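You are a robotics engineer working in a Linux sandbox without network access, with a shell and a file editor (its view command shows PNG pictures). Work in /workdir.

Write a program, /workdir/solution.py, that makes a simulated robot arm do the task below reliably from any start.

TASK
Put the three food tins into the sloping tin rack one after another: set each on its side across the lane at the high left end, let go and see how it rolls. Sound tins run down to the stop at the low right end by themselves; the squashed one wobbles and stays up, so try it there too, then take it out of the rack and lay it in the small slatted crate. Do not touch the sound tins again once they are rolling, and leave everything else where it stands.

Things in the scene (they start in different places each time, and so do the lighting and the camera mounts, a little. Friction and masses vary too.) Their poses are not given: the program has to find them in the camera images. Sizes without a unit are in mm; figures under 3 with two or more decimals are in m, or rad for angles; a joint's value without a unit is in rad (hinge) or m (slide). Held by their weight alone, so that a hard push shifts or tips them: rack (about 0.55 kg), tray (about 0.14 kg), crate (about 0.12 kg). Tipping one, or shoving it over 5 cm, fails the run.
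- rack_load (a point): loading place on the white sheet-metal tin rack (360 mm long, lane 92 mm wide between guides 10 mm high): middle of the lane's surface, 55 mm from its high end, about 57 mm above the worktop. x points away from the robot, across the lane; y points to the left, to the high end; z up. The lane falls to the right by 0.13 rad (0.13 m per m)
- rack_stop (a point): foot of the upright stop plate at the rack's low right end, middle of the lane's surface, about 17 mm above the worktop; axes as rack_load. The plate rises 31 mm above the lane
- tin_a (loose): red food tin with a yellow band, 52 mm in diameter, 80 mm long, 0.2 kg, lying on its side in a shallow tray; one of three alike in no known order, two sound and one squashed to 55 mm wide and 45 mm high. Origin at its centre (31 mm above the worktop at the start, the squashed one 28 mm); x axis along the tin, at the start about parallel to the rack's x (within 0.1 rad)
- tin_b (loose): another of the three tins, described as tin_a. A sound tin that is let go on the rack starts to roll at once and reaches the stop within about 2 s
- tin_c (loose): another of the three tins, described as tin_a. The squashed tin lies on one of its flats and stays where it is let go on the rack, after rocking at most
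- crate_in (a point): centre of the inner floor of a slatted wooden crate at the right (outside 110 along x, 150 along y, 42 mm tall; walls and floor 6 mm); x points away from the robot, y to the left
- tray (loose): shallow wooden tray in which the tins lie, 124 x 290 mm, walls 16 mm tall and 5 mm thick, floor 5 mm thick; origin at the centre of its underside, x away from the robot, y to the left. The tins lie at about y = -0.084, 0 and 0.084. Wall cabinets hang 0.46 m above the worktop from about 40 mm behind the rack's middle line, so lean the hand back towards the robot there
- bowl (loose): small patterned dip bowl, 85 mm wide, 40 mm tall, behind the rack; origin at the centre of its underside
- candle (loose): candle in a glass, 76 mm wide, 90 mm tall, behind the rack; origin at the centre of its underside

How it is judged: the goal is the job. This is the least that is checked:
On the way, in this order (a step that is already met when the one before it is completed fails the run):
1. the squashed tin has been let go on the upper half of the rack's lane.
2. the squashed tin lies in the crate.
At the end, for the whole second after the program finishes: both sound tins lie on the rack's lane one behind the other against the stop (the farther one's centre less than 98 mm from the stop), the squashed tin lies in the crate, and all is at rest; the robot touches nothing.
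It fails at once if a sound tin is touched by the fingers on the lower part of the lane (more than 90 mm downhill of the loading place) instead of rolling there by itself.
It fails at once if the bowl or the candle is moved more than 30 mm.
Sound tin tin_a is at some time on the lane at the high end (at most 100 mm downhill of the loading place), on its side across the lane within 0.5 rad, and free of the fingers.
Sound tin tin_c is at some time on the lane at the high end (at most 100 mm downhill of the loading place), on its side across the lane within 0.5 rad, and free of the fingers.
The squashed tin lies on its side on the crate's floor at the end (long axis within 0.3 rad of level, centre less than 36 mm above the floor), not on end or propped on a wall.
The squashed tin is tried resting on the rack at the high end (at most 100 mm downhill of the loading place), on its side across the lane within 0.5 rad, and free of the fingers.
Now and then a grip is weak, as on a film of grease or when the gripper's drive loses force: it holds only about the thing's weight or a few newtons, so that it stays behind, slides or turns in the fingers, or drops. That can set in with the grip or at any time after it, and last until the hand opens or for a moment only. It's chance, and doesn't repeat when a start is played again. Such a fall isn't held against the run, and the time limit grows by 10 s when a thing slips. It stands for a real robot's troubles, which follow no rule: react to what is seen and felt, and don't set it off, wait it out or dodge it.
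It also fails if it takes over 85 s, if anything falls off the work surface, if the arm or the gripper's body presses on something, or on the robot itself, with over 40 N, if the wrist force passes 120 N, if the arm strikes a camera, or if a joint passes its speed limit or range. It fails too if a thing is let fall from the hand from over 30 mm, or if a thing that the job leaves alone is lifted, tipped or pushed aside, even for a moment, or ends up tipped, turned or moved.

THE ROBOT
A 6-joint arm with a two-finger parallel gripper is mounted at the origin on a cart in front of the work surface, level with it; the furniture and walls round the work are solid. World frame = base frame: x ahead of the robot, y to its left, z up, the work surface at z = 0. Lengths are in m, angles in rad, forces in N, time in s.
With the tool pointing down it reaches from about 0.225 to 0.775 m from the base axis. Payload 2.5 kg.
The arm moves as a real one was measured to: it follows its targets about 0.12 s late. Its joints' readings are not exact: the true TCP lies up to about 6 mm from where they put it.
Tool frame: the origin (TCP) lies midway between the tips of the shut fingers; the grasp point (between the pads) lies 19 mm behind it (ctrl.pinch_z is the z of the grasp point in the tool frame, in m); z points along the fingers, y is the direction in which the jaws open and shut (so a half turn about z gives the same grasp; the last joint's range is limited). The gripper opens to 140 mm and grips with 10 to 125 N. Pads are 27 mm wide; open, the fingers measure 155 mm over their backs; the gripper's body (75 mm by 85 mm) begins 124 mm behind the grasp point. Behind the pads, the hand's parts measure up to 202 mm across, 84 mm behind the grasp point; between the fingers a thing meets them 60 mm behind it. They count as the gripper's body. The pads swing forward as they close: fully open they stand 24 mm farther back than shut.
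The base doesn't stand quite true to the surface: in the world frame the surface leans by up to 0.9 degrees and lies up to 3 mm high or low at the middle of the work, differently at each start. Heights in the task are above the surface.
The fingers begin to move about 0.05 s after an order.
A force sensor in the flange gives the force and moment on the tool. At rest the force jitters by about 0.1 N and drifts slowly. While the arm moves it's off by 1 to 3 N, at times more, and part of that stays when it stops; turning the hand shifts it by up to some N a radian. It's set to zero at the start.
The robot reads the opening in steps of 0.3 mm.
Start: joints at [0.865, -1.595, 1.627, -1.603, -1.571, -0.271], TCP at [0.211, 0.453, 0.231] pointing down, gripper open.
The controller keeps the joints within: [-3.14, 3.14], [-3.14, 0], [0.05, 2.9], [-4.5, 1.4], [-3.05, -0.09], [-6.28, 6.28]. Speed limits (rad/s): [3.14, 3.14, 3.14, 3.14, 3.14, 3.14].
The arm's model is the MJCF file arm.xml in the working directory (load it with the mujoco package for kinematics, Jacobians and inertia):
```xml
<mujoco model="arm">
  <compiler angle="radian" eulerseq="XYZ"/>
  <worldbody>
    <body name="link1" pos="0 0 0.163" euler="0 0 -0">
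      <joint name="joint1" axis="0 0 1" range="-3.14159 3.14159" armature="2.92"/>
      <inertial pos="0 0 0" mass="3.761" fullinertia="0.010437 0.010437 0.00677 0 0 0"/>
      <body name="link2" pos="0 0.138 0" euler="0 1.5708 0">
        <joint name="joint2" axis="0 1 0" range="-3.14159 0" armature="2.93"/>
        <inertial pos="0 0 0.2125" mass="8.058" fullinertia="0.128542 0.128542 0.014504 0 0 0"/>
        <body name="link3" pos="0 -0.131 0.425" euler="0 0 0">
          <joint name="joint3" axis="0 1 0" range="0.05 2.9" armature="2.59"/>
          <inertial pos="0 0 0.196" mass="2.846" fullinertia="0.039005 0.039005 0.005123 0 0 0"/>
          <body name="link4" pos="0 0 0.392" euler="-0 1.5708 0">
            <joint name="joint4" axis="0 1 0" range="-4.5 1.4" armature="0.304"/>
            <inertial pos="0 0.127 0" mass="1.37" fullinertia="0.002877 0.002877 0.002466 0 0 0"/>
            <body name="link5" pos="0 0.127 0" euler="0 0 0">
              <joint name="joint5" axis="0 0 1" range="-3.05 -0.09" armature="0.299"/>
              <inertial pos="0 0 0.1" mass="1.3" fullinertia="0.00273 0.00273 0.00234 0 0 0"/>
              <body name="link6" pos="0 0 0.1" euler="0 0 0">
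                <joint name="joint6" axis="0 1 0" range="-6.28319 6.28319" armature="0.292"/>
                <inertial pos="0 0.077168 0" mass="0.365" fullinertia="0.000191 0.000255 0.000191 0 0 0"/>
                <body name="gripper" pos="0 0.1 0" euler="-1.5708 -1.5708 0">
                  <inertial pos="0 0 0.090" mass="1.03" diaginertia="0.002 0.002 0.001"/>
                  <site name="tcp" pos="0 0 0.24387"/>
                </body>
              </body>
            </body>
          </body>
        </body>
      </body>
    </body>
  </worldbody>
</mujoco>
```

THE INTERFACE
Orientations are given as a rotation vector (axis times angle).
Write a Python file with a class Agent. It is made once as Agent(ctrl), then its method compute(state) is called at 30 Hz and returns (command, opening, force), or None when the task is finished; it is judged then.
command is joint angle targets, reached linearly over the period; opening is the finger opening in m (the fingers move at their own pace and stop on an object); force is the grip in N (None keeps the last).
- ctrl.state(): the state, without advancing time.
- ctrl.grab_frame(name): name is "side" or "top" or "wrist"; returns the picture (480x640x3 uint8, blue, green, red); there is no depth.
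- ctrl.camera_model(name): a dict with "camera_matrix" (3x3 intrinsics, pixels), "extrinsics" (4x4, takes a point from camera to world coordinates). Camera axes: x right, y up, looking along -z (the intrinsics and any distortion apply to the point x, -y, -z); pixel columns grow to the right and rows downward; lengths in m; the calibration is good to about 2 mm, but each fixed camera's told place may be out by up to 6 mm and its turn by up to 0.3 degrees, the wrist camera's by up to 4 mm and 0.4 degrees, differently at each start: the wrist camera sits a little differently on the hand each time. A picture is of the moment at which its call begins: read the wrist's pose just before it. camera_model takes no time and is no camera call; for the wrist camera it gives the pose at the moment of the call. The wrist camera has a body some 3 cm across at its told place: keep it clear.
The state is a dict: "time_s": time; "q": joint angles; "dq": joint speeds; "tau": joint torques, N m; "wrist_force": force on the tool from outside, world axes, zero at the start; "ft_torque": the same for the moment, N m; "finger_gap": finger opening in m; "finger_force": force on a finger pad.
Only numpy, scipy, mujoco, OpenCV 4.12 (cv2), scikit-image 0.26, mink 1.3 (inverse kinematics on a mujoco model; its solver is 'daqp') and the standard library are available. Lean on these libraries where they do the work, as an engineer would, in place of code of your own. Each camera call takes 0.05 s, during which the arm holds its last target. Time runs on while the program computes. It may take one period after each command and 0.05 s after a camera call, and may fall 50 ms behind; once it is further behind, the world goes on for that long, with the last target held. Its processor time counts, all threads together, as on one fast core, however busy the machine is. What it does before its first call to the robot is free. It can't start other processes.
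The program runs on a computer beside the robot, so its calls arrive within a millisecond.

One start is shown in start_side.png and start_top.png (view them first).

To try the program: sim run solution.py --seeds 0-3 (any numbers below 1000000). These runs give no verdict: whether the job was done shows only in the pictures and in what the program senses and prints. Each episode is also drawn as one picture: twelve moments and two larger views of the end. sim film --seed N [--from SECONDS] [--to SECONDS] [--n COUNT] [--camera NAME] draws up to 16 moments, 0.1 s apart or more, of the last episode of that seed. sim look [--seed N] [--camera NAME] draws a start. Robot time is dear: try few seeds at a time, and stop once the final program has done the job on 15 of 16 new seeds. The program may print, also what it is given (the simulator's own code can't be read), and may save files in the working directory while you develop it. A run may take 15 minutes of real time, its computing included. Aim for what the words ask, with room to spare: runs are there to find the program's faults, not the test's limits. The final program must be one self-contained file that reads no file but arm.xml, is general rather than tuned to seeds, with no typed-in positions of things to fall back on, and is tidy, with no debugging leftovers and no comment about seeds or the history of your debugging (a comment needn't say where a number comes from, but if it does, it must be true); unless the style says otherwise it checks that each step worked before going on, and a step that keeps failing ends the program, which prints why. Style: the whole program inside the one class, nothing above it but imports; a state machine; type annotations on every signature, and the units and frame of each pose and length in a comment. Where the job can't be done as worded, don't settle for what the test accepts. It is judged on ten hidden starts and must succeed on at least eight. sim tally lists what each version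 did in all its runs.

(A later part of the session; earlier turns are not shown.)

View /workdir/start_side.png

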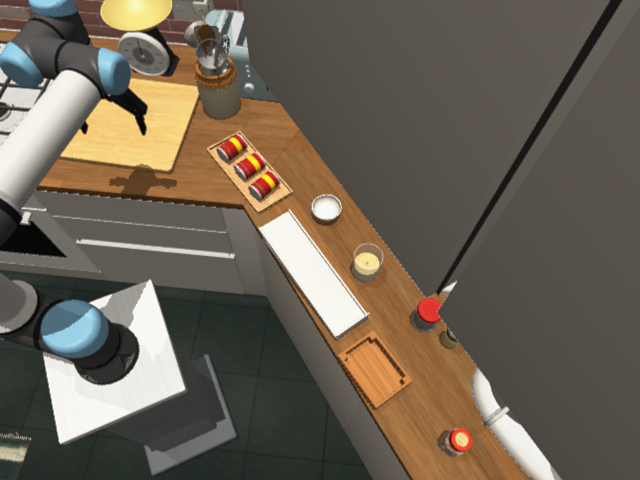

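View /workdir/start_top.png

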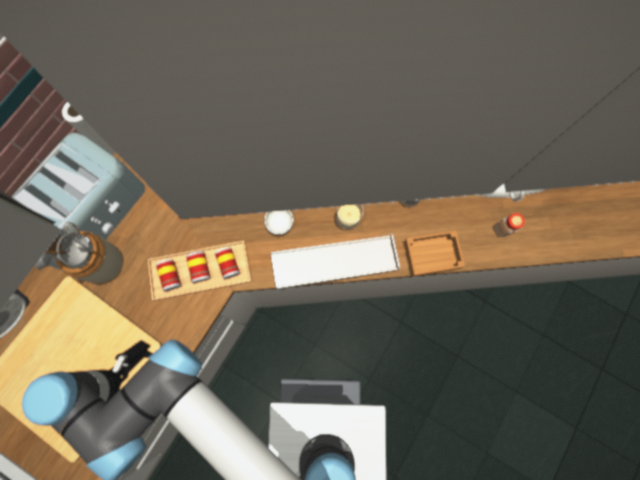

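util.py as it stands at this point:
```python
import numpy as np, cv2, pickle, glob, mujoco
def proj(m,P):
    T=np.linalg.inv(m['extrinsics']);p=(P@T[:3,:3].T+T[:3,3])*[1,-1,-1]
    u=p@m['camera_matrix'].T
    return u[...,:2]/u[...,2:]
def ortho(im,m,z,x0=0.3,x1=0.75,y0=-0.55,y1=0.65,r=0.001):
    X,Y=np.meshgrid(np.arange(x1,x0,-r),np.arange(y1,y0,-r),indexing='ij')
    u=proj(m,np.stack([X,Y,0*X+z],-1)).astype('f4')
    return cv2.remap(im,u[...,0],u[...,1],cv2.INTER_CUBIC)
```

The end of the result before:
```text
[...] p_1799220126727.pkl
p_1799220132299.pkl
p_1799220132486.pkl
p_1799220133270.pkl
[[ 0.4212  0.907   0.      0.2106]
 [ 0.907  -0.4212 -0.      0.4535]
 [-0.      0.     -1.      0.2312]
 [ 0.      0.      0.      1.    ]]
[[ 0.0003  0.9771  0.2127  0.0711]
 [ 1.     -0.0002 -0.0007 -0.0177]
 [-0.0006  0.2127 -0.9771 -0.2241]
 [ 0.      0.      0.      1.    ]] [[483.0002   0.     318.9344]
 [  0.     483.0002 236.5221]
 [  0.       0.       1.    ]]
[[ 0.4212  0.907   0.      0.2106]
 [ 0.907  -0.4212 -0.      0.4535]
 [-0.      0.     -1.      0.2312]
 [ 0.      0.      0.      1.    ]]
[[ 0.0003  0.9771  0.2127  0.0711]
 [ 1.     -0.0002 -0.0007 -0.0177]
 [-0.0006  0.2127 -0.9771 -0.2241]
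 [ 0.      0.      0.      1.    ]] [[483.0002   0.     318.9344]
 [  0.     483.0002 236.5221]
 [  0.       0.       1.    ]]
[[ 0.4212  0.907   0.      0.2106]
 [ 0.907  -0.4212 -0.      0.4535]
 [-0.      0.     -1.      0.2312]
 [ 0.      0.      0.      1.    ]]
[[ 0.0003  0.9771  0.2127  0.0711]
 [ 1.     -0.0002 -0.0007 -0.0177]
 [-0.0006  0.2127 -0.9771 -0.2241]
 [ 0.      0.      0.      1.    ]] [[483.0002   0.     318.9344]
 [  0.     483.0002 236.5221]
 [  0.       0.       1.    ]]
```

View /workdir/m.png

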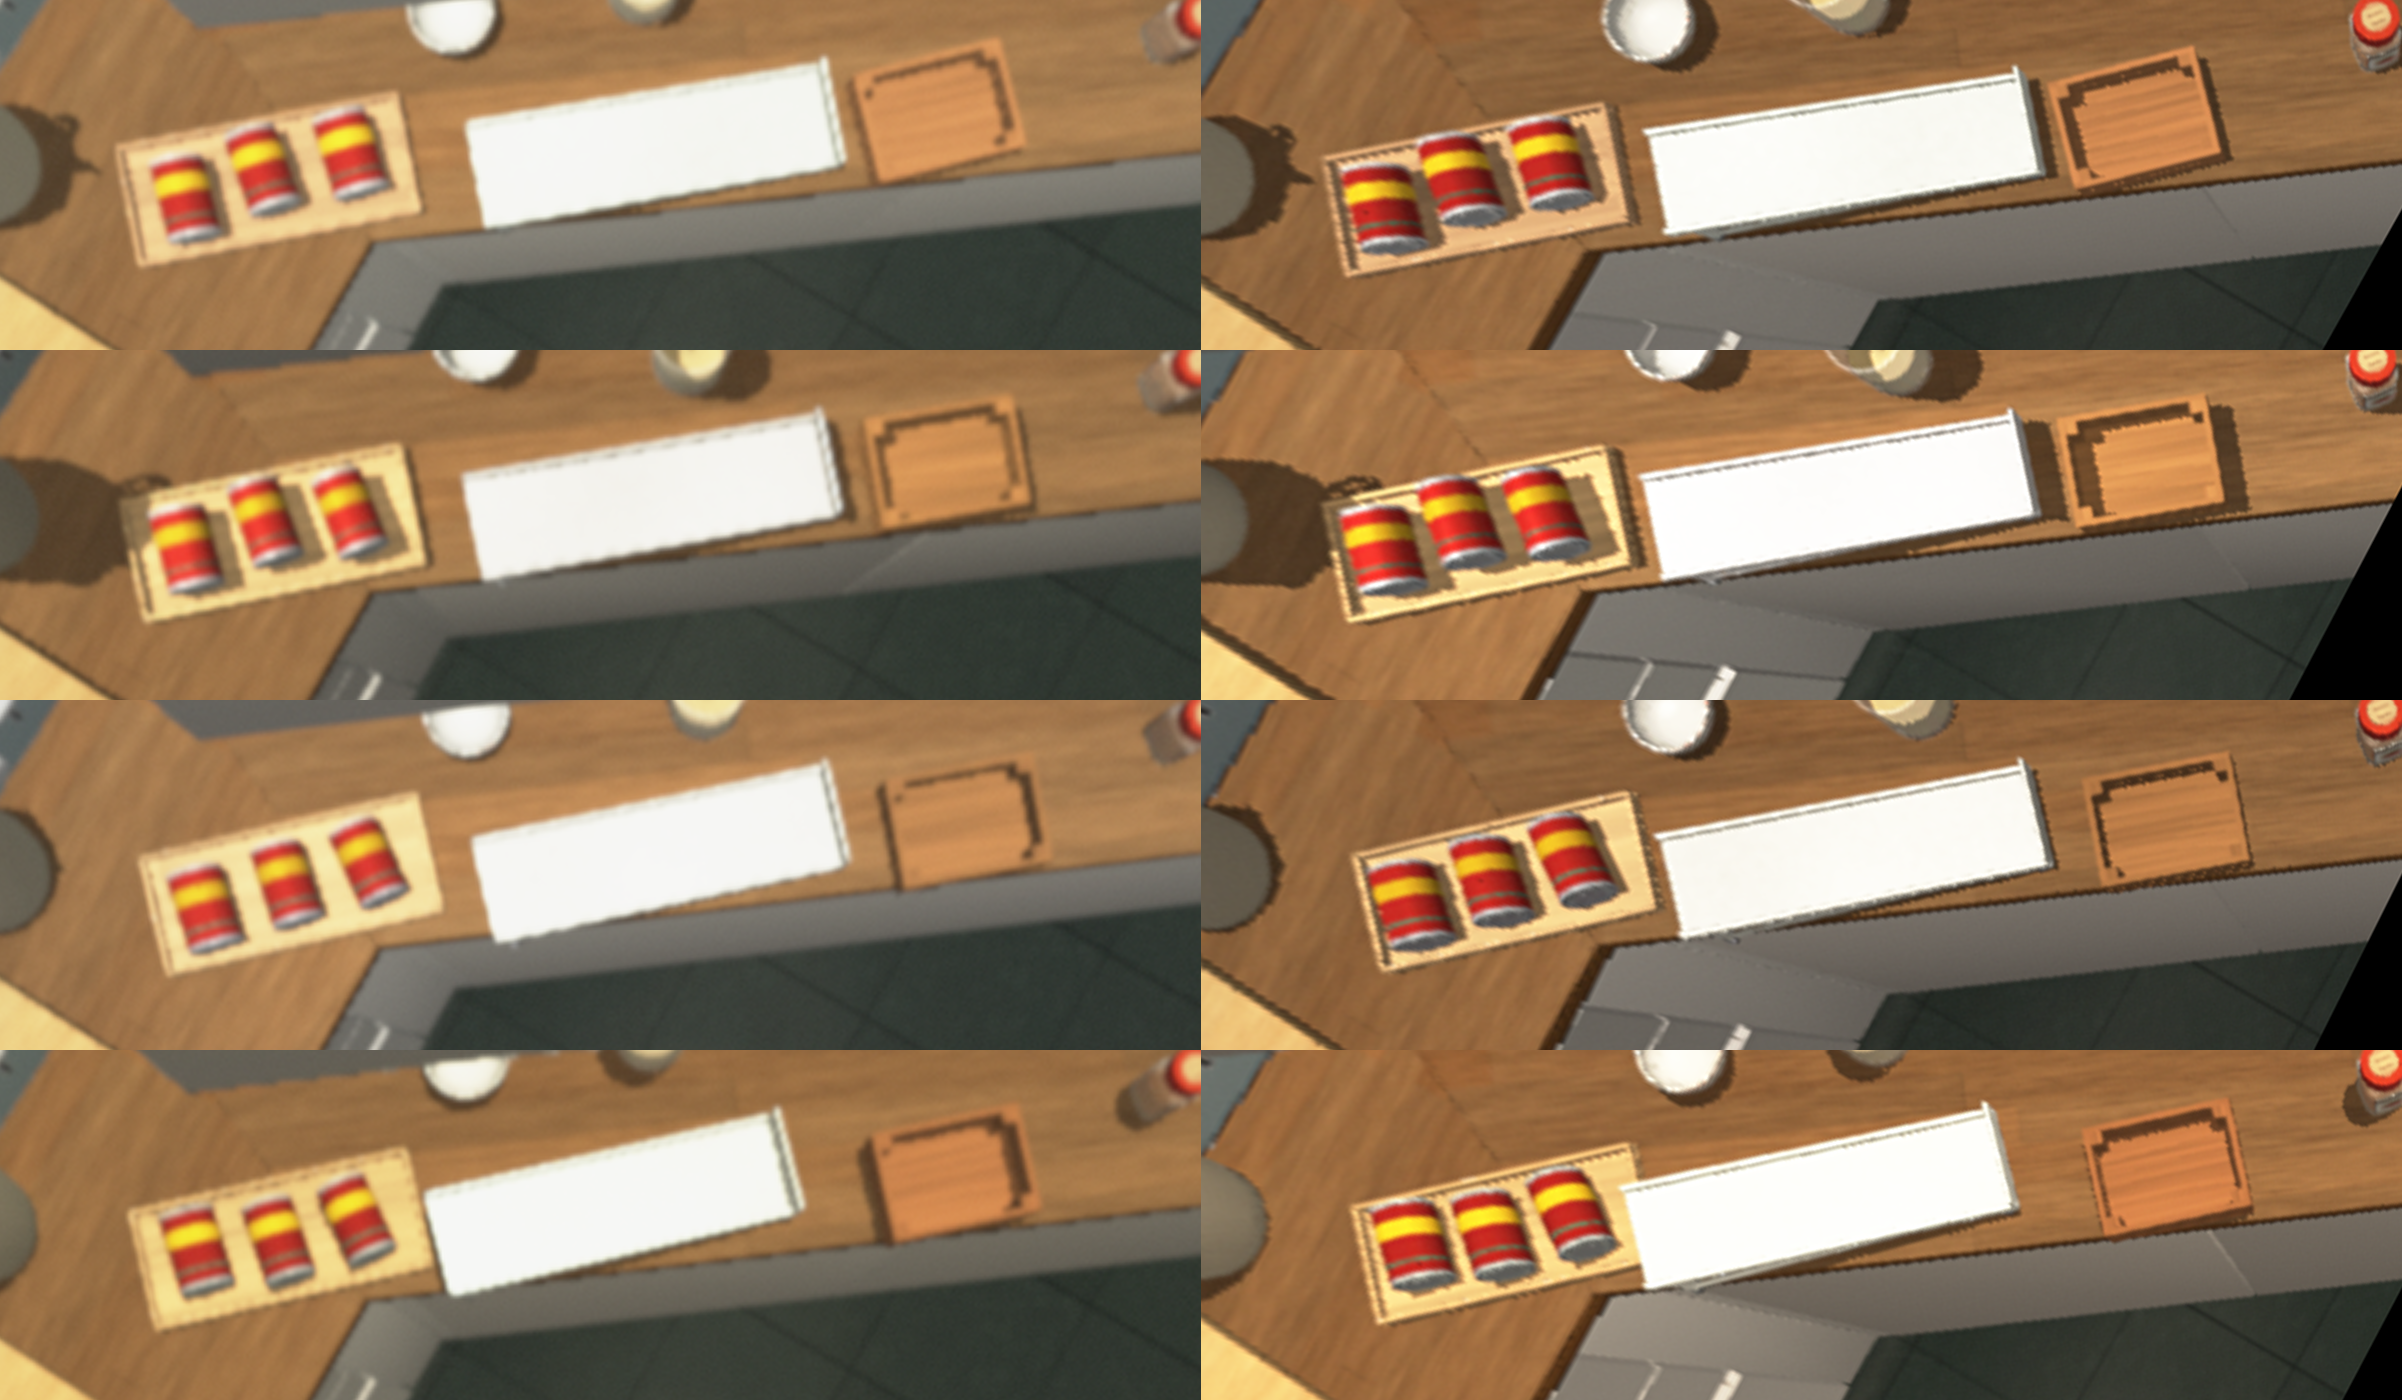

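```bash
cd /workdir; python -c "
from util import *
d=pickle.load(open(sorted(glob.glob('data/p_*'))[0],'rb'))
cv2.imwrite('m.png',ortho(*d['top'],0.46,0.3,0.8))
"
cat > probe2.py <<'E'
import numpy as np, cv2, pickle, mujoco, mink
from scipy.spatial.transform import Rotation as R, Slerp
class Agent:
    def __init__(s, ctrl):
        s.c=ctrl; s.m=mujoco.MjModel.from_xml_path('arm.xml'); s.cf=mink.Configuration(s.m)
        s.t=mink.FrameTask('tcp','site',1,1); s.q=ctrl.state()['q'].copy(); s.op=0.14; s.g=s.run(); s.log=[]; s.fr=[]
    def fk(s,q):
        s.cf.update(q); return s.cf.get_transform_frame_to_world('tcp','site').as_matrix()
    def ik(s,T):
        s.cf.update(s.q); s.t.set_target(mink.SE3.from_matrix(T))
        for _ in range(3): s.cf.integrate_inplace(mink.solve_ik(s.cf,[s.t],1,'daqp',1e-8,limits=[]),1)
        return s.cf.q.copy()
    def pose(s,p,yaw,back,lean=0.35):
        T=np.eye(4); T[:3,:3]=R.from_euler('ZY',[yaw,-lean]).as_matrix()@np.diag([1,-1,-1]); T[:3,3]=np.array(p)+T[:3,2]*(0.0188-back); return T
    def move(s,T,d):
        A=s.fk(s.q); sl=Slerp([0,1],R.from_matrix([A[:3,:3],T[:3,:3]])); n=int(d*30)
        for i in range(1,n+1):
            u=i/n;u=u**3*(10-15*u+6*u*u); M=np.eye(4);M[:3,:3]=sl(min(u,1)).as_matrix();M[:3,3]=A[:3,3]+u*(T[:3,3]-A[:3,3]); s.q=s.ik(M); yield
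    def wait(s,n):
        for _ in range(n): yield
    def snap(s,l):
        d={'l':l,'st':s.c.state()}
        for n in ['wrist','top','side']:
            m=s.c.camera_model(n); d[n]=(s.c.grab_frame(n),m)
        s.fr.append(d)
    def run(s):
        s.op=0.075
        y=0.17
        for l,p,b in [('tray',(.53,.385,.03),.16),('rack',(.545,.05,.08),.14),('crate',(.59,-.29,.03),.12),('load',(.535,.115,.083),.05),('tin',(.547,.298,.031),.09)]:
            yield from s.move(s.pose(p,y,b),2); yield from s.wait(12); s.snap(l)
        yield from s.move(s.pose(p,y,0.07),1)
        for o in [0.14,0.0,0.075]:
            s.op=o; yield from s.wait(50); s.snap('op%g'%o)
        yield from s.move(s.pose(p,y,-0.0),1.2); yield from s.wait(10); s.snap('pre')
        s.op=0; yield from s.wait(30); s.snap('grip')
        yield from s.move(s.pose((.547,.298,.08),y,0),1.2); yield from s.wait(15); s.snap('held')
        yield from s.move(s.pose(p,y,0),1.2); yield from s.wait(15); s.op=0.075;yield from s.wait(20)
        pickle.dump((s.fr,s.log),open('data/w0.pkl','wb'))
    def compute(s,st):
        s.log.append((st,s.q.copy(),s.op))
        try: next(s.g)
        except StopIteration: return None
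        return s.q,s.op,40
E
sim run probe2.py --seeds 0
python -c "
from util import *
fr,log=pickle.load(open('data/w0.pkl','rb'))
im=[f['wrist'][0] for f in fr]+[fr[3]['top'][0]]
print([f['l'] for f in fr])
cv2.imwrite('m2.png',np.vstack([np.hstack(im[i:i+3]) for i in (0,3,6,9)]))"
```

View /workdir/m2.png

View /workdir/m.png

```text
seed 0: ran (27.55 s)
  peaks (forces smoothed over 0.04 s; joint_speed as a share of its limit): {'wrist_N': 14.91, 'joint_speed': 0.25}
seed 0 drawn, picture: /workdir/pics/film_9_0.png
1 run
['tray', 'rack', 'crate', 'load', 'tin', 'op0.14', 'op0', 'op0.075', 'pre', 'grip', 'held']
```

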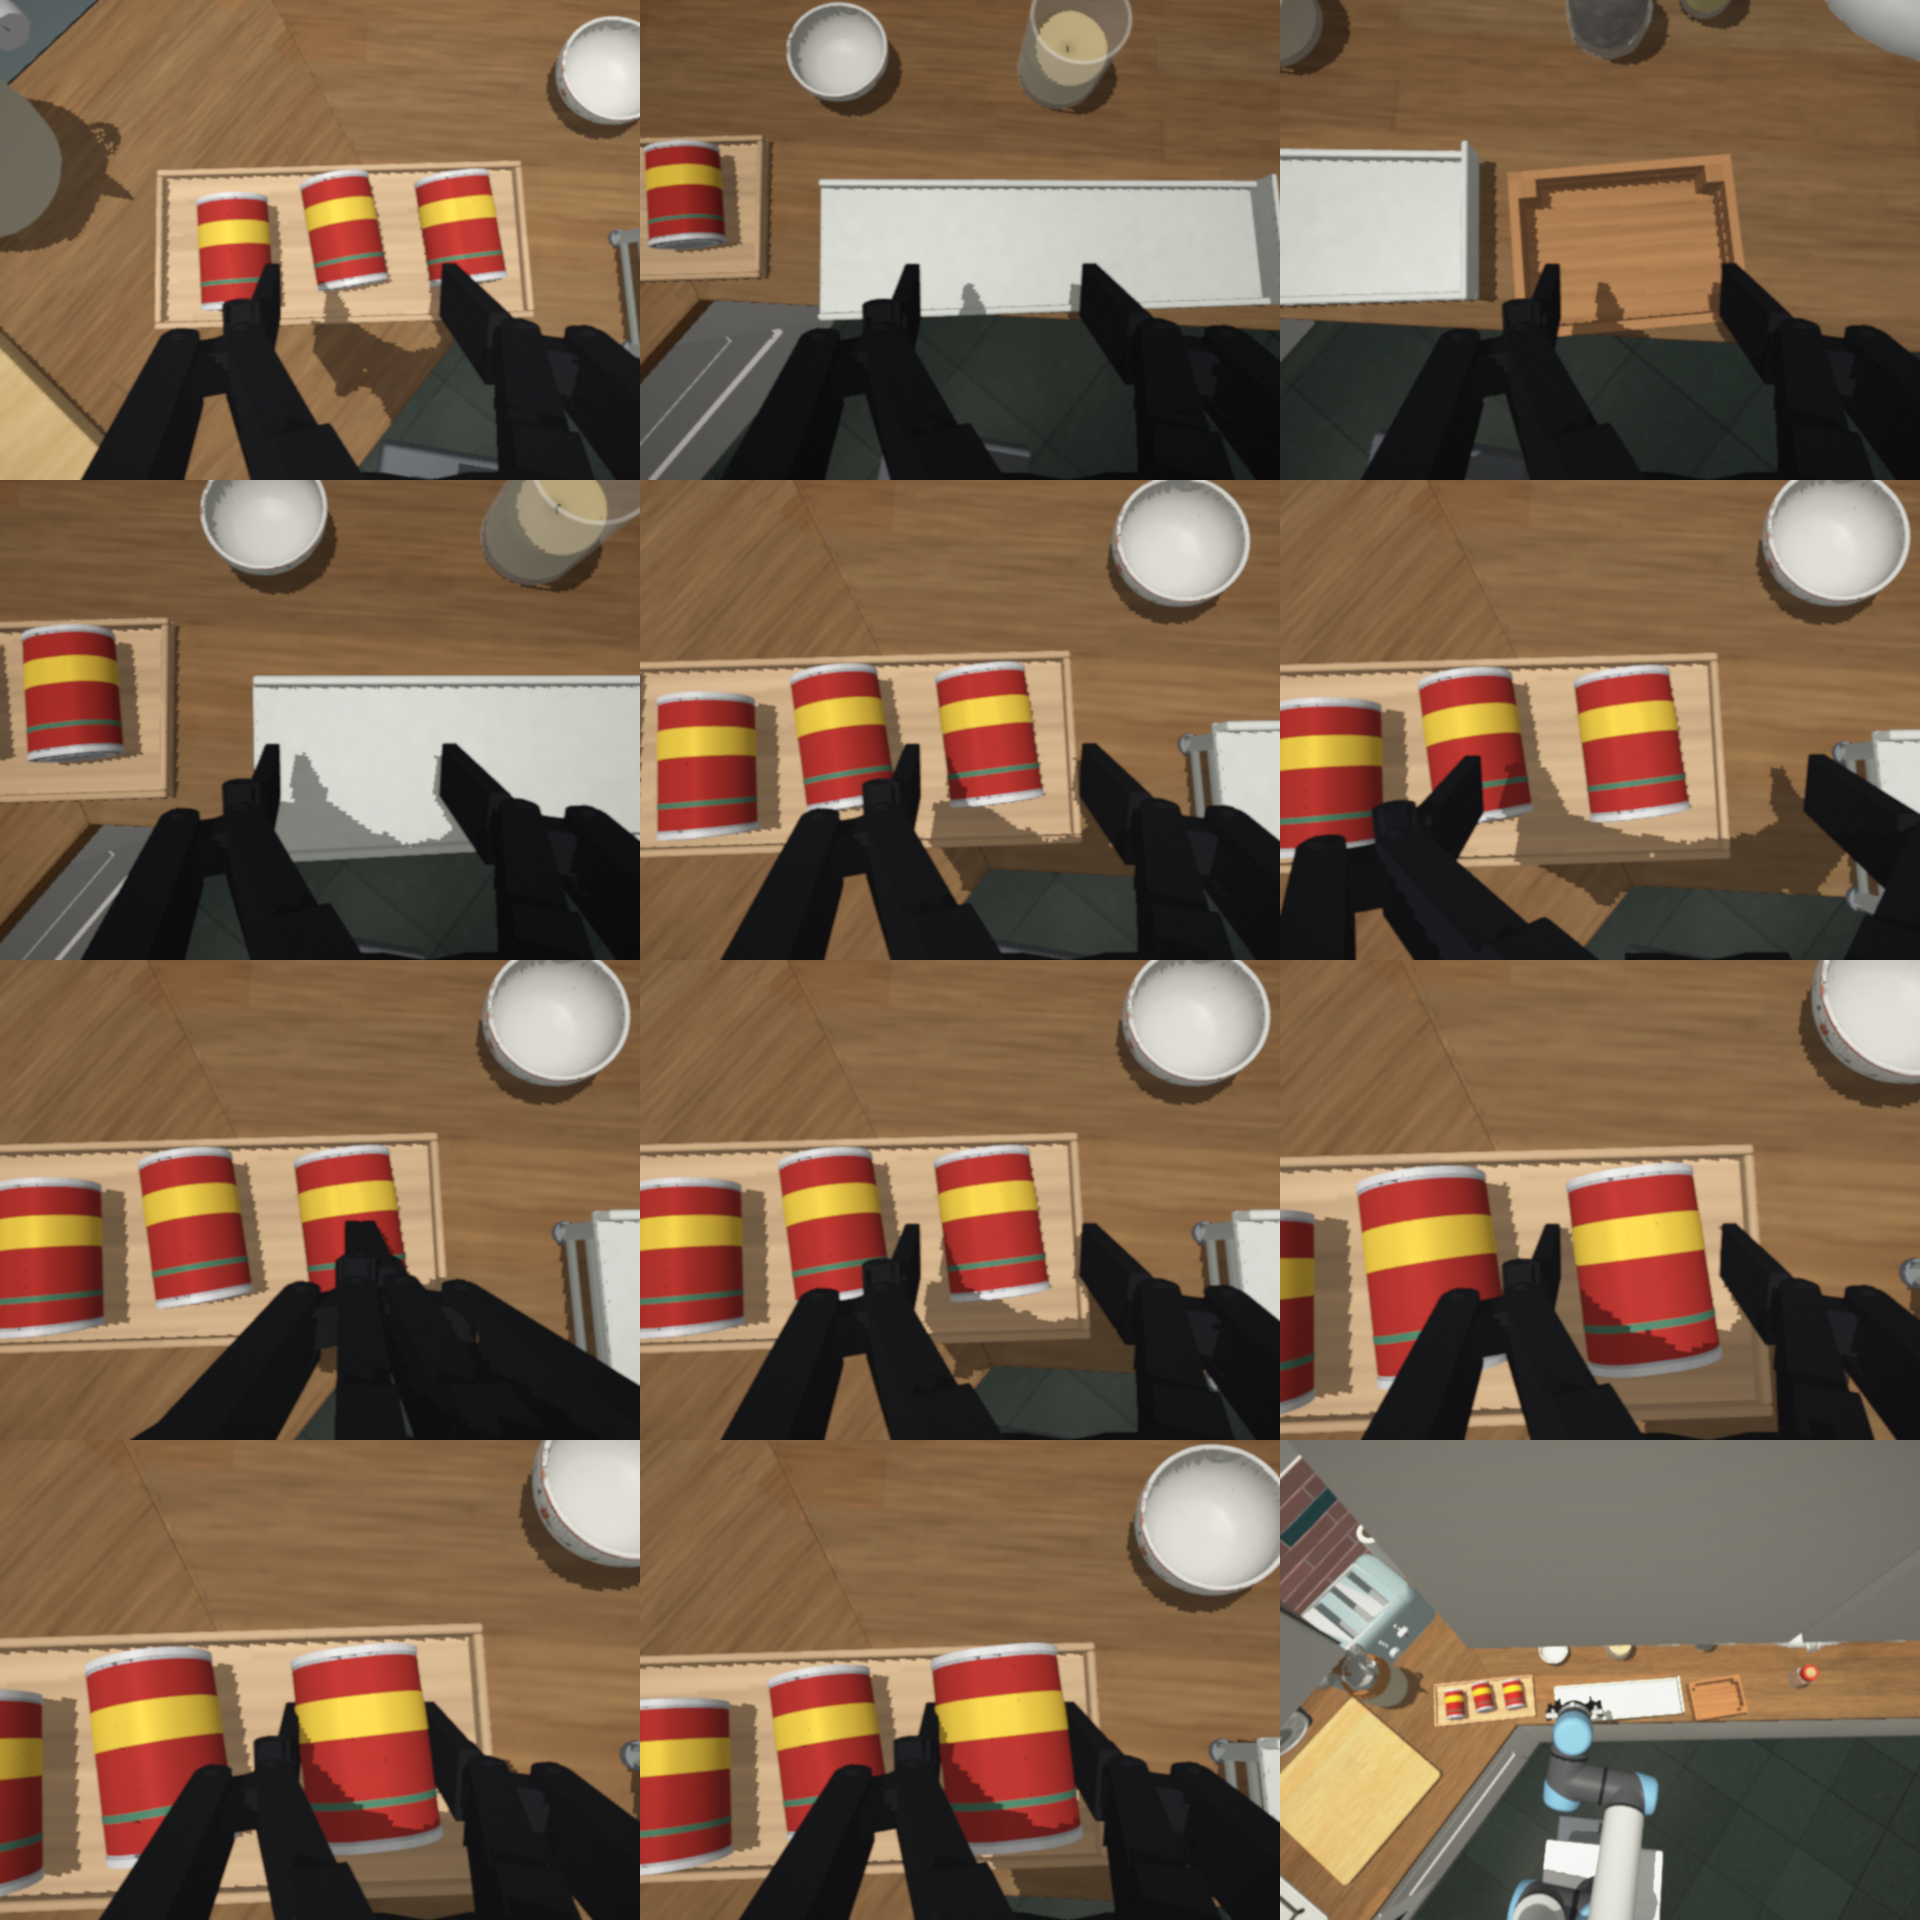

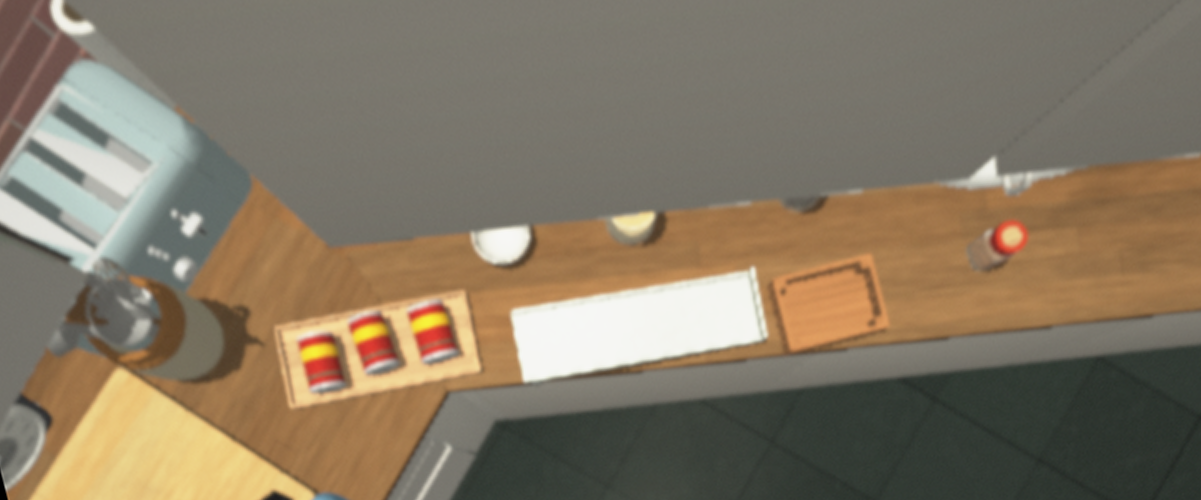

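```bash
cd /workdir; python -c "
from util import *
np.set_printoptions(precision=3,suppress=True,linewidth=200)
fr,log=pickle.load(open('data/w0.pkl','rb'))
m=mujoco.MjModel.from_xml_path('arm.xml');da=mujoco.MjData(m)
def fk(q):
    da.qpos[:]=q;mujoco.mj_forward(m,da);return da.site_xpos[0].copy()
for i,(st,q,op) in enumerate(log):
    t=st['time_s']
    if t>13.9 and t<14.9 or (t>21.2 and (i%2==0 or t>26.6)) or i%25==0: print('%.2f'%t,op,'%.1f %.1f'%(st['finger_gap']*1e3,st['finger_force']),st['wrist_force'],st['ft_torque'],fk(st['q'])*1e3,(fk(q)-fk(st['q']))*1e3)
print(log[300][1],log[200][1])
"
```

View /workdir/pics/film_9_0.png

```text
0.00 0.14 139.9 0.0 [0. 0. 0.] [-0.    -0.001  0.   ] [210.614 453.486 231.193] [0. 0. 0.]
0.83 0.075 75.0 0.0 [-0.721 -0.647  0.922] [-0.074  0.172  0.005] [279.979 434.23  213.727] [24.8   -7.322 -6.296]
1.67 0.075 75.0 0.0 [ 3.732 -2.628  1.309] [-0.197  0.456 -0.064] [460.7   382.911 167.957] [11.939 -3.381 -2.885]
2.65 0.075 75.0 0.0 [ 3.264 -2.354  1.018] [-0.182  0.55  -0.059] [482.283 376.788 162.644] [ 0.023 -0.366  0.032]
3.48 0.075 75.0 0.0 [ 3.386 -1.29   1.146] [-0.138  0.527 -0.046] [489.948 263.672 173.277] [  1.856 -32.98    3.024]
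4.32 0.075 75.0 0.0 [ 3.295 -2.906  1.436] [-0.259  0.525 -0.096] [503.232  56.827 192.553] [ 0.52  -9.441  0.886]
5.30 0.075 75.0 0.0 [ 3.514 -2.16   1.298] [-0.141  0.535 -0.04 ] [504.138  42.391 193.75 ] [ 0.345 -2.323 -0.487]
6.13 0.075 75.0 0.0 [ 2.408 -2.758  1.76 ] [-0.167  0.526 -0.058] [ 526.64  -101.963  164.541] [  4.896 -35.069  -7.231]
6.97 0.075 75.0 0.0 [ 3.148 -3.295  1.518] [-0.266  0.524 -0.083] [ 554.833 -289.909  126.18 ] [ 0.828 -5.055 -0.931]
7.95 0.075 75.0 0.0 [ 3.207 -3.221  1.705] [-0.254  0.526 -0.104] [ 555.457 -292.125  124.852] [-0.492  7.14  -0.127]
8.78 0.075 75.0 0.0 [ 5.28  -2.806  1.573] [-0.194  0.516 -0.076] [540.06  -82.579 118.477] [-3.805 41.768 -1.367]
9.62 0.075 75.0 0.0 [ 3.844 -2.723  1.781] [-0.131  0.525 -0.06 ] [524.609 111.057 112.378] [-0.152  2.114 -0.069]
10.60 0.075 75.0 0.0 [ 3.844 -3.501  2.007] [-0.233  0.518 -0.079] [524.436 117.969 111.931] [-0.068  5.686 -0.458]
11.43 0.075 75.0 0.0 [ 3.645 -3.237  0.493] [-0.167  0.513 -0.062] [523.641 223.851 103.497] [-0.265 17.791 -1.444]
12.27 0.075 75.0 0.0 [ 3.076 -3.014  1.474] [-0.173  0.532 -0.054] [522.918 293.687  97.88 ] [0.019 0.183 0.003]
13.25 0.075 75.0 0.0 [ 3.111 -2.871  1.703] [-0.194  0.537 -0.069] [525.04  294.245  92.172] [ 1.277  0.205 -3.682]
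13.92 0.14 101.5 0.0 [ 3.122 -2.762  1.938] [-0.194  0.527 -0.075] [529.673 295.024  79.092] [0.024 0.006 0.004]
13.95 0.14 110.0 0.0 [ 3.055 -2.633  2.076] [-0.176  0.531 -0.068] [529.687 295.016  79.093] [0.01  0.013 0.003]
13.98 0.14 118.2 0.0 [ 3.255 -2.762  2.195] [-0.183  0.533 -0.068] [529.688 295.029  79.091] [0.009 0.001 0.005]
14.02 0.14 126.7 0.0 [ 3.214 -2.771  2.288] [-0.181  0.529 -0.069] [529.691 295.03   79.093] [0.006 0.    0.003]
14.05 0.14 134.9 0.0 [ 2.959 -2.633  2.121] [-0.181  0.531 -0.06 ] [529.694 295.031  79.096] [ 0.002 -0.001  0.   ]
14.08 0.14 139.4 0.0 [ 3.339 -2.726  2.063] [-0.176  0.512 -0.069] [529.698 295.032  79.098] [-0.001 -0.002 -0.002]
14.12 0.14 139.9 0.0 [ 3.535 -2.987  1.963] [-0.184  0.516 -0.07 ] [529.698 295.032  79.098] [-0.001 -0.002 -0.002]
14.15 0.14 139.9 0.0 [ 3.28  -2.503  1.858] [-0.188  0.523 -0.071] [529.699 295.028  79.098] [-0.002  0.002 -0.002]
14.18 0.14 139.9 0.0 [ 3.472 -2.75   1.885] [-0.185  0.521 -0.065] [529.698 295.032  79.098] [-0.001 -0.002 -0.002]
14.22 0.14 139.9 0.0 [ 3.305 -2.801  1.878] [-0.171  0.514 -0.067] [529.698 295.032  79.098] [-0.001 -0.002 -0.002]
14.25 0.14 139.9 0.0 [ 3.311 -2.689  1.995] [-0.184  0.511 -0.064] [529.699 295.028  79.098] [-0.002  0.002 -0.002]
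14.28 0.14 139.9 0.0 [ 3.25  -2.642  1.764] [-0.179  0.512 -0.07 ] [529.702 295.021  79.098] [-0.006  0.008 -0.002]
14.32 0.14 139.9 0.0 [ 3.243 -2.596  1.946] [-0.173  0.514 -0.067] [529.698 295.032  79.098] [-0.001 -0.002 -0.002]
14.35 0.14 139.9 0.0 [ 3.358 -2.814  1.952] [-0.184  0.524 -0.059] [529.698 295.032  79.098] [-0.001 -0.002 -0.002]
14.38 0.14 139.9 0.0 [ 3.285 -2.768  1.623] [-0.176  0.513 -0.063] [529.701 295.025  79.098] [-0.004  0.004 -0.002]
14.42 0.14 139.9 0.0 [ 3.402 -2.407  2.019] [-0.185  0.514 -0.063] [529.698 295.032  79.098] [-0.001 -0.002 -0.002]
14.45 0.14 139.9 0.0 [ 3.225 -2.814  1.868] [-0.185  0.512 -0.067] [529.698 295.032  79.098] [-0.001 -0.002 -0.002]
14.48 0.14 139.9 0.0 [ 3.319 -2.702  1.784] [-0.175  0.514 -0.064] [529.694 295.031  79.096] [ 0.002 -0.001  0.   ]
14.52 0.14 139.9 0.0 [ 3.169 -2.675  1.78 ] [-0.174  0.52  -0.069] [529.698 295.032  79.098] [-0.001 -0.002 -0.002]
14.55 0.14 139.9 0.0 [ 3.248 -2.686  1.907] [-0.168  0.516 -0.068] [529.698 295.032  79.098] [-0.001 -0.002 -0.002]
14.58 0.14 139.9 0.0 [ 3.467 -2.505  1.622] [-0.183  0.512 -0.076] [529.698 295.032  79.098] [-0.001 -0.002 -0.002]
14.62 0.14 139.9 0.0 [ 3.415 -2.729  1.933] [-0.18   0.517 -0.057] [529.698 295.032  79.098] [-0.001 -0.002 -0.002]
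14.65 0.14 139.9 0.0 [ 3.323 -2.773  1.762] [-0.189  0.514 -0.069] [529.698 295.032  79.098] [-0.001 -0.002 -0.002]
14.68 0.14 139.9 0.0 [ 3.253 -2.618  1.735] [-0.176  0.516 -0.064] [529.698 295.032  79.098] [-0.001 -0.002 -0.002]
14.72 0.14 139.9 0.0 [ 3.45  -2.856  1.944] [-0.17   0.523 -0.072] [529.698 295.032  79.098] [-0.001 -0.002 -0.002]
14.75 0.14 139.9 0.0 [ 3.218 -2.853  1.87 ] [-0.171  0.511 -0.067] [529.698 295.032  79.098] [-0.001 -0.002 -0.002]
14.78 0.14 139.9 0.0 [ 3.256 -2.705  1.84 ] [-0.174  0.527 -0.068] [529.698 295.032  79.098] [-0.001 -0.002 -0.002]
14.82 0.14 139.9 0.0 [ 3.305 -2.786  1.736] [-0.18   0.508 -0.061] [529.698 295.032  79.098] [-0.001 -0.002 -0.002]
14.85 0.14 139.9 0.0 [ 3.363 -2.927  1.938] [-0.175  0.521 -0.072] [529.698 295.032  79.098] [-0.001 -0.002 -0.002]
14.88 0.14 139.9 0.0 [ 3.214 -2.746  1.718] [-0.187  0.515 -0.066] [529.698 295.032  79.098] [-0.001 -0.002 -0.002]
14.92 0.14 139.9 0.0 [ 3.503 -2.846  1.765] [-0.179  0.514 -0.069] [529.698 295.032  79.098] [-0.001 -0.002 -0.002]
15.90 0.0 71.8 0.0 [ 3.599 -2.745  1.565] [-0.174  0.512 -0.065] [529.701 295.025  79.098] [-0.004  0.004 -0.002]
16.73 0.0 0.0 0.0 [ 3.417 -2.559  1.968] [-0.178  0.524 -0.072] [529.698 295.032  79.098] [-0.001 -0.002 -0.002]
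17.72 0.075 68.1 0.0 [ 3.111 -2.381  1.707] [-0.194  0.527 -0.066] [529.694 295.031  79.096] [ 0.002 -0.001  0.   ]
18.55 0.075 75.0 0.0 [ 3.506 -2.638  1.739] [-0.186  0.53  -0.064] [529.698 295.032  79.098] [-0.001 -0.002 -0.002]
19.53 0.075 75.0 0.0 [ 3.267 -2.712  2.227] [-0.164  0.51  -0.073] [531.078 295.307  75.594] [ 1.811  0.271 -5.372]
20.37 0.075 75.0 0.0 [ 3.157 -3.39   1.874] [-0.19   0.524 -0.075] [552.754 298.951  14.675] [ 0.594  0.139 -1.321]
21.22 0 55.9 41.9 [ 2.665  0.815 10.797] [ 1.423 -0.057  0.398] [554.084 300.01   14.601] [-0.731 -0.919 -1.262]
21.28 0 55.9 41.9 [ 2.387  1.137 10.754] [ 1.419 -0.062  0.402] [554.091 300.012  14.607] [-0.737 -0.921 -1.268]
21.35 0 55.9 41.9 [ 2.389  0.793 10.619] [ 1.418 -0.055  0.403] [554.096 300.006  14.615] [-0.742 -0.915 -1.275]
21.42 0 55.9 41.9 [ 2.297  1.025 10.655] [ 1.418 -0.07   0.399] [554.091 300.012  14.607] [-0.737 -0.921 -1.268]
21.48 0 55.9 41.9 [ 2.466  0.962 10.778] [ 1.422 -0.061  0.403] [554.094 300.005  14.607] [-0.741 -0.914 -1.268]
21.55 0 55.9 41.9 [ 2.137  1.141 10.679] [ 1.421 -0.062  0.396] [554.088 300.003  14.601] [-0.734 -0.912 -1.262]
21.62 0 55.9 41.9 [ 2.409  1.03  10.674] [ 1.424 -0.059  0.4  ] [554.086 300.01   14.609] [-0.732 -0.92  -1.269]
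21.68 0 55.9 41.9 [ 2.503  0.994 10.485] [ 1.425 -0.058  0.405] [554.096 300.006  14.615] [-0.742 -0.915 -1.275]
21.75 0 55.9 41.9 [ 2.359  1.316 10.548] [ 1.425 -0.06   0.406] [554.089 299.999  14.602] [-0.736 -0.909 -1.262]
21.82 0 55.9 41.9 [ 2.462  1.008 10.758] [ 1.424 -0.056  0.399] [554.088 300.003  14.601] [-0.734 -0.912 -1.262]
21.88 0 55.9 41.9 [ 2.376  0.969 11.014] [ 1.43  -0.06   0.404] [554.09  300.004  14.609] [-0.736 -0.913 -1.269]
22.10 0 55.9 41.9 [ 2.332  1.033 10.889] [ 1.425 -0.064  0.396] [554.089 300.011  14.612] [-0.736 -0.921 -1.195]
22.17 0 55.9 41.4 [2.812 1.103 9.766] [ 1.441 -0.123  0.38 ] [554.072 299.998  14.637] [-0.719 -0.908 -0.732]
22.23 0 55.9 39.8 [3.592 0.597 6.648] [ 1.112 -0.104  0.256] [553.952 299.893  14.761] [-0.599 -0.803  0.318]
22.30 0 55.9 38.3 [ 4.385 -0.796  1.474] [0.395 0.257 0.045] [553.654 299.552  15.089] [-0.301 -0.462  1.995]
22.33 0 55.9 38.1 [ 4.024 -2.137 -0.393] [-0.13   0.649 -0.047] [553.416 299.319  15.391] [-0.063 -0.228  3.021]
22.37 0 55.9 38.1 [ 3.311 -1.887 -0.93 ] [-0.223  0.8   -0.065] [553.181 299.123  15.907] [ 0.172 -0.032  4.045]
22.43 0 55.9 38.1 [ 3.614 -2.159 -0.825] [-0.203  0.764 -0.066] [553.057 299.015  17.992] [0.296 0.075 5.632]
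22.50 0 55.9 38.1 [ 3.34  -2.704 -0.846] [-0.212  0.754 -0.067] [553.069 299.011  21.092] [0.285 0.079 6.87 ]
22.57 0 55.9 38.1 [ 3.352 -2.922 -0.54 ] [-0.224  0.752 -0.073] [553.085 299.009  24.943] [0.269 0.082 7.834]
22.63 0 55.9 38.1 [ 2.864 -3.188 -0.963] [-0.224  0.763 -0.063] [553.102 299.022  29.391] [0.251 0.069 8.449]
22.70 0 55.9 38.1 [ 3.547 -2.43  -0.756] [-0.218  0.742 -0.071] [553.131 299.031  34.233] [0.222 0.06  8.669]
22.77 0 55.9 38.1 [ 3.117 -2.739 -0.019] [-0.21   0.752 -0.061] [553.158 299.04   39.236] [0.196 0.051 8.481]
22.83 0 55.9 38.1 [ 3.773 -2.152 -0.737] [-0.213  0.758 -0.063] [553.182 299.047  44.154] [0.171 0.043 7.902]
22.90 0 55.9 38.1 [ 3.391 -2.311 -0.402] [-0.212  0.735 -0.07 ] [553.205 299.062  48.765] [0.148 0.028 6.962]
22.97 0 55.9 38.1 [ 2.707 -3.246 -0.661] [-0.231  0.735 -0.077] [553.218 299.067  52.832] [0.135 0.024 5.764]
23.03 0 55.9 38.1 [ 2.944 -2.847 -0.365] [-0.227  0.734 -0.064] [553.232 299.071  56.206] [0.121 0.02  4.395]
23.10 0 55.9 38.1 [ 3.157 -2.423 -0.308] [-0.218  0.721 -0.061] [553.232 299.071  58.766] [0.122 0.02  3.009]
23.17 0 55.9 38.1 [ 3.193 -2.385 -0.84 ] [-0.218  0.736 -0.056] [553.226 299.069  60.494] [0.128 0.022 1.769]
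23.23 0 55.9 38.1 [ 3.081 -2.403 -0.294] [-0.197  0.748 -0.056] [553.215 299.066  61.477] [0.138 0.025 0.863]
23.30 0 55.9 38.1 [ 3.226 -2.357 -0.555] [-0.212  0.758 -0.058] [553.187 299.057  61.88 ] [0.166 0.034 0.46 ]
23.37 0 55.9 38.1 [ 3.382 -2.379 -0.47 ] [-0.216  0.751 -0.059] [553.197 299.052  62.031] [0.156 0.039 0.308]
23.43 0 55.9 38.1 [ 3.296 -2.409 -0.739] [-0.214  0.764 -0.056] [553.156 299.039  62.033] [0.198 0.052 0.306]
23.50 0 55.9 38.1 [ 3.396 -2.476 -0.792] [-0.206  0.76  -0.059] [553.149 299.037  62.038] [0.205 0.054 0.301]
23.57 0 55.9 38.1 [ 3.374 -2.485 -0.814] [-0.214  0.752 -0.056] [553.142 299.035  62.033] [0.211 0.056 0.306]
23.63 0 55.9 38.1 [ 3.256 -2.634 -0.747] [-0.206  0.753 -0.07 ] [553.142 299.035  62.033] [0.211 0.056 0.306]
23.70 0 55.9 38.1 [ 3.328 -2.552 -0.511] [-0.219  0.761 -0.068] [553.148 299.037  62.04 ] [0.205 0.054 0.3  ]
23.92 0 55.9 38.1 [ 3.182 -2.569 -0.741] [-0.207  0.756 -0.061] [553.145 299.035  62.037] [0.209 0.055 0.293]
23.98 0 55.9 38.1 [ 3.134 -2.582 -0.615] [-0.212  0.755 -0.066] [553.145 299.036  62.027] [0.208 0.055 0.063]
24.05 0 55.9 38.1 [ 3.361 -2.409 -0.952] [-0.219  0.752 -0.055] [553.167 299.043  61.901] [ 0.186  0.048 -0.615]
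24.12 0 55.9 38.1 [ 3.459 -2.33  -0.38 ] [-0.207  0.729 -0.056] [553.184 299.055  61.399] [ 0.17   0.035 -1.693]
24.15 0 55.9 38.1 [ 3.473 -2.514 -0.064] [-0.22   0.732 -0.062] [553.194 299.059  60.926] [ 0.159  0.032 -2.331]
24.18 0 55.9 38.1 [ 3.378 -2.758 -0.076] [-0.215  0.728 -0.069] [553.204 299.062  60.278] [ 0.15   0.029 -3.01 ]
24.25 0 55.9 38.1 [ 3.986 -2.471  0.203] [-0.204  0.726 -0.066] [553.219 299.067  58.388] [ 0.134  0.024 -4.403]
24.32 0 55.9 38.1 [ 3.055 -2.89   0.329] [-0.208  0.732 -0.065] [553.231 299.071  55.667] [ 0.122  0.02  -5.708]
24.38 0 55.9 38.1 [ 2.881 -2.877 -0.104] [-0.219  0.737 -0.063] [553.163 299.049  52.085] [ 0.19   0.042 -6.73 ]
24.45 0 55.9 38.1 [ 2.684 -3.123 -0.138] [-0.215  0.743 -0.064] [553.201 299.061  47.909] [ 0.152  0.03  -7.522]
24.52 0 55.9 38.1 [ 3.061 -3.221  0.242] [-0.208  0.741 -0.062] [553.207 299.063  43.283] [ 0.146  0.028 -7.99 ]
24.58 0 55.9 38.1 [ 3.557 -2.655  0.451] [-0.211  0.738 -0.065] [553.19  299.05   38.341] [ 0.163  0.041 -8.017]
24.65 0 55.9 38.1 [ 2.659 -2.564 -0.05 ] [-0.217  0.745 -0.065] [553.172 299.044  33.357] [ 0.181  0.047 -7.637]
24.72 0 55.9 38.1 [ 2.392 -3.046 -0.675] [-0.213  0.768 -0.061] [553.144 299.035  28.568] [ 0.21   0.056 -6.874]
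24.78 0 55.9 38.1 [ 2.762 -2.466 -0.321] [-0.198  0.756 -0.065] [553.114 299.026  24.206] [ 0.239  0.065 -5.794]
24.85 0 55.9 38.1 [ 3.575 -2.928 -0.737] [-0.221  0.743 -0.065] [553.147 299.036  20.558] [ 0.206  0.054 -4.585]
24.92 0 55.9 38.1 [ 3.393 -2.686 -0.702] [-0.217  0.774 -0.067] [553.088 299.01   17.547] [ 0.265  0.081 -3.153]
24.98 0 55.9 38.4 [ 3.258 -3.103 -0.1  ] [-0.215  0.733 -0.069] [553.062 299.001  15.367] [ 0.291  0.089 -1.778]
25.05 0 55.9 45.1 [-0.816 -4.75  12.358] [-0.283  0.914 -0.032] [553.483 299.171  14.639] [-0.13  -0.081 -1.289]
25.12 0 55.9 45.8 [-1.841 -5.158 14.897] [-0.322  0.895 -0.005] [553.866 299.299  14.585] [-0.513 -0.208 -1.245]
25.18 0 55.9 46.0 [-2.002 -5.039 15.296] [-0.34   0.905  0.009] [554.002 299.349  14.582] [-0.649 -0.258 -1.242]
25.25 0 55.9 46.0 [-1.84  -5.196 15.264] [-0.352  0.905  0.007] [554.033 299.366  14.578] [-0.679 -0.276 -1.238]
25.32 0 55.9 46.0 [-1.906 -4.98  15.29 ] [-0.342  0.904  0.011] [554.049 299.367  14.581] [-0.696 -0.277 -1.242]
25.38 0 55.9 46.0 [-1.945 -4.985 15.066] [-0.355  0.908  0.011] [554.05  299.367  14.58 ] [-0.696 -0.277 -1.241]
25.45 0 55.9 46.0 [-1.937 -5.    15.367] [-0.351  0.91   0.004] [554.053 299.368  14.583] [-0.699 -0.278 -1.243]
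25.52 0 55.9 46.0 [-1.948 -4.755 15.17 ] [-0.352  0.917  0.009] [554.053 299.368  14.583] [-0.699 -0.278 -1.243]
25.58 0 55.9 46.0 [-1.786 -4.882 15.074] [-0.36   0.908  0.004] [554.056 299.369  14.586] [-0.703 -0.279 -1.246]
25.65 0.075 58.0 8.0 [ 4.46  -4.321  5.345] [-0.784 -0.238 -0.355] [554.024 299.35   14.527] [-0.671 -0.26  -1.187]
25.72 0.075 73.4 0.0 [ 2.683 -2.35   1.852] [-0.181  0.546 -0.062] [553.532 299.087  13.691] [-0.178  0.004 -0.352]
25.78 0.075 75.0 0.0 [ 3.473 -2.441  2.165] [-0.178  0.526 -0.063] [553.371 299.086  13.409] [-0.017  0.004 -0.069]
25.82 0.075 75.0 0.0 [ 3.082 -2.686  2.132] [-0.172  0.529 -0.064] [553.363 299.088  13.379] [-0.009  0.003 -0.039]
25.85 0.075 75.0 0.0 [ 3.251 -2.754  2.115] [-0.173  0.519 -0.067] [553.355 299.089  13.357] [-0.001  0.002 -0.017]
25.92 0.075 75.0 0.0 [ 3.308 -2.589  2.026] [-0.178  0.519 -0.066] [553.354 299.093  13.344] [-0.    -0.002 -0.005]
25.98 0.075 75.0 0.0 [ 3.296 -2.572  2.296] [-0.18   0.518 -0.064] [553.355 299.089  13.344] [-0.001  0.002 -0.005]
26.05 0.075 75.0 0.0 [ 3.33  -2.639  2.26 ] [-0.172  0.52  -0.061] [553.353 299.088  13.337] [0.    0.002 0.003]
26.12 0.075 75.0 0.0 [ 3.179 -2.704  2.171] [-0.18   0.519 -0.067] [553.352 299.092  13.337] [ 0.002 -0.002  0.003]
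26.18 0.075 75.0 0.0 [ 3.362 -2.585  2.196] [-0.171  0.516 -0.06 ] [553.352 299.092  13.337] [ 0.002 -0.002  0.003]
26.25 0.075 75.0 0.0 [ 3.479 -2.585  2.197] [-0.174  0.521 -0.066] [553.353 299.088  13.337] [0.    0.002 0.003]
[-0.075 -1.667  2.158 -2.402 -1.488 -0.231] [-0.872 -1.419  1.819 -2.154 -1.27  -1.015]
```

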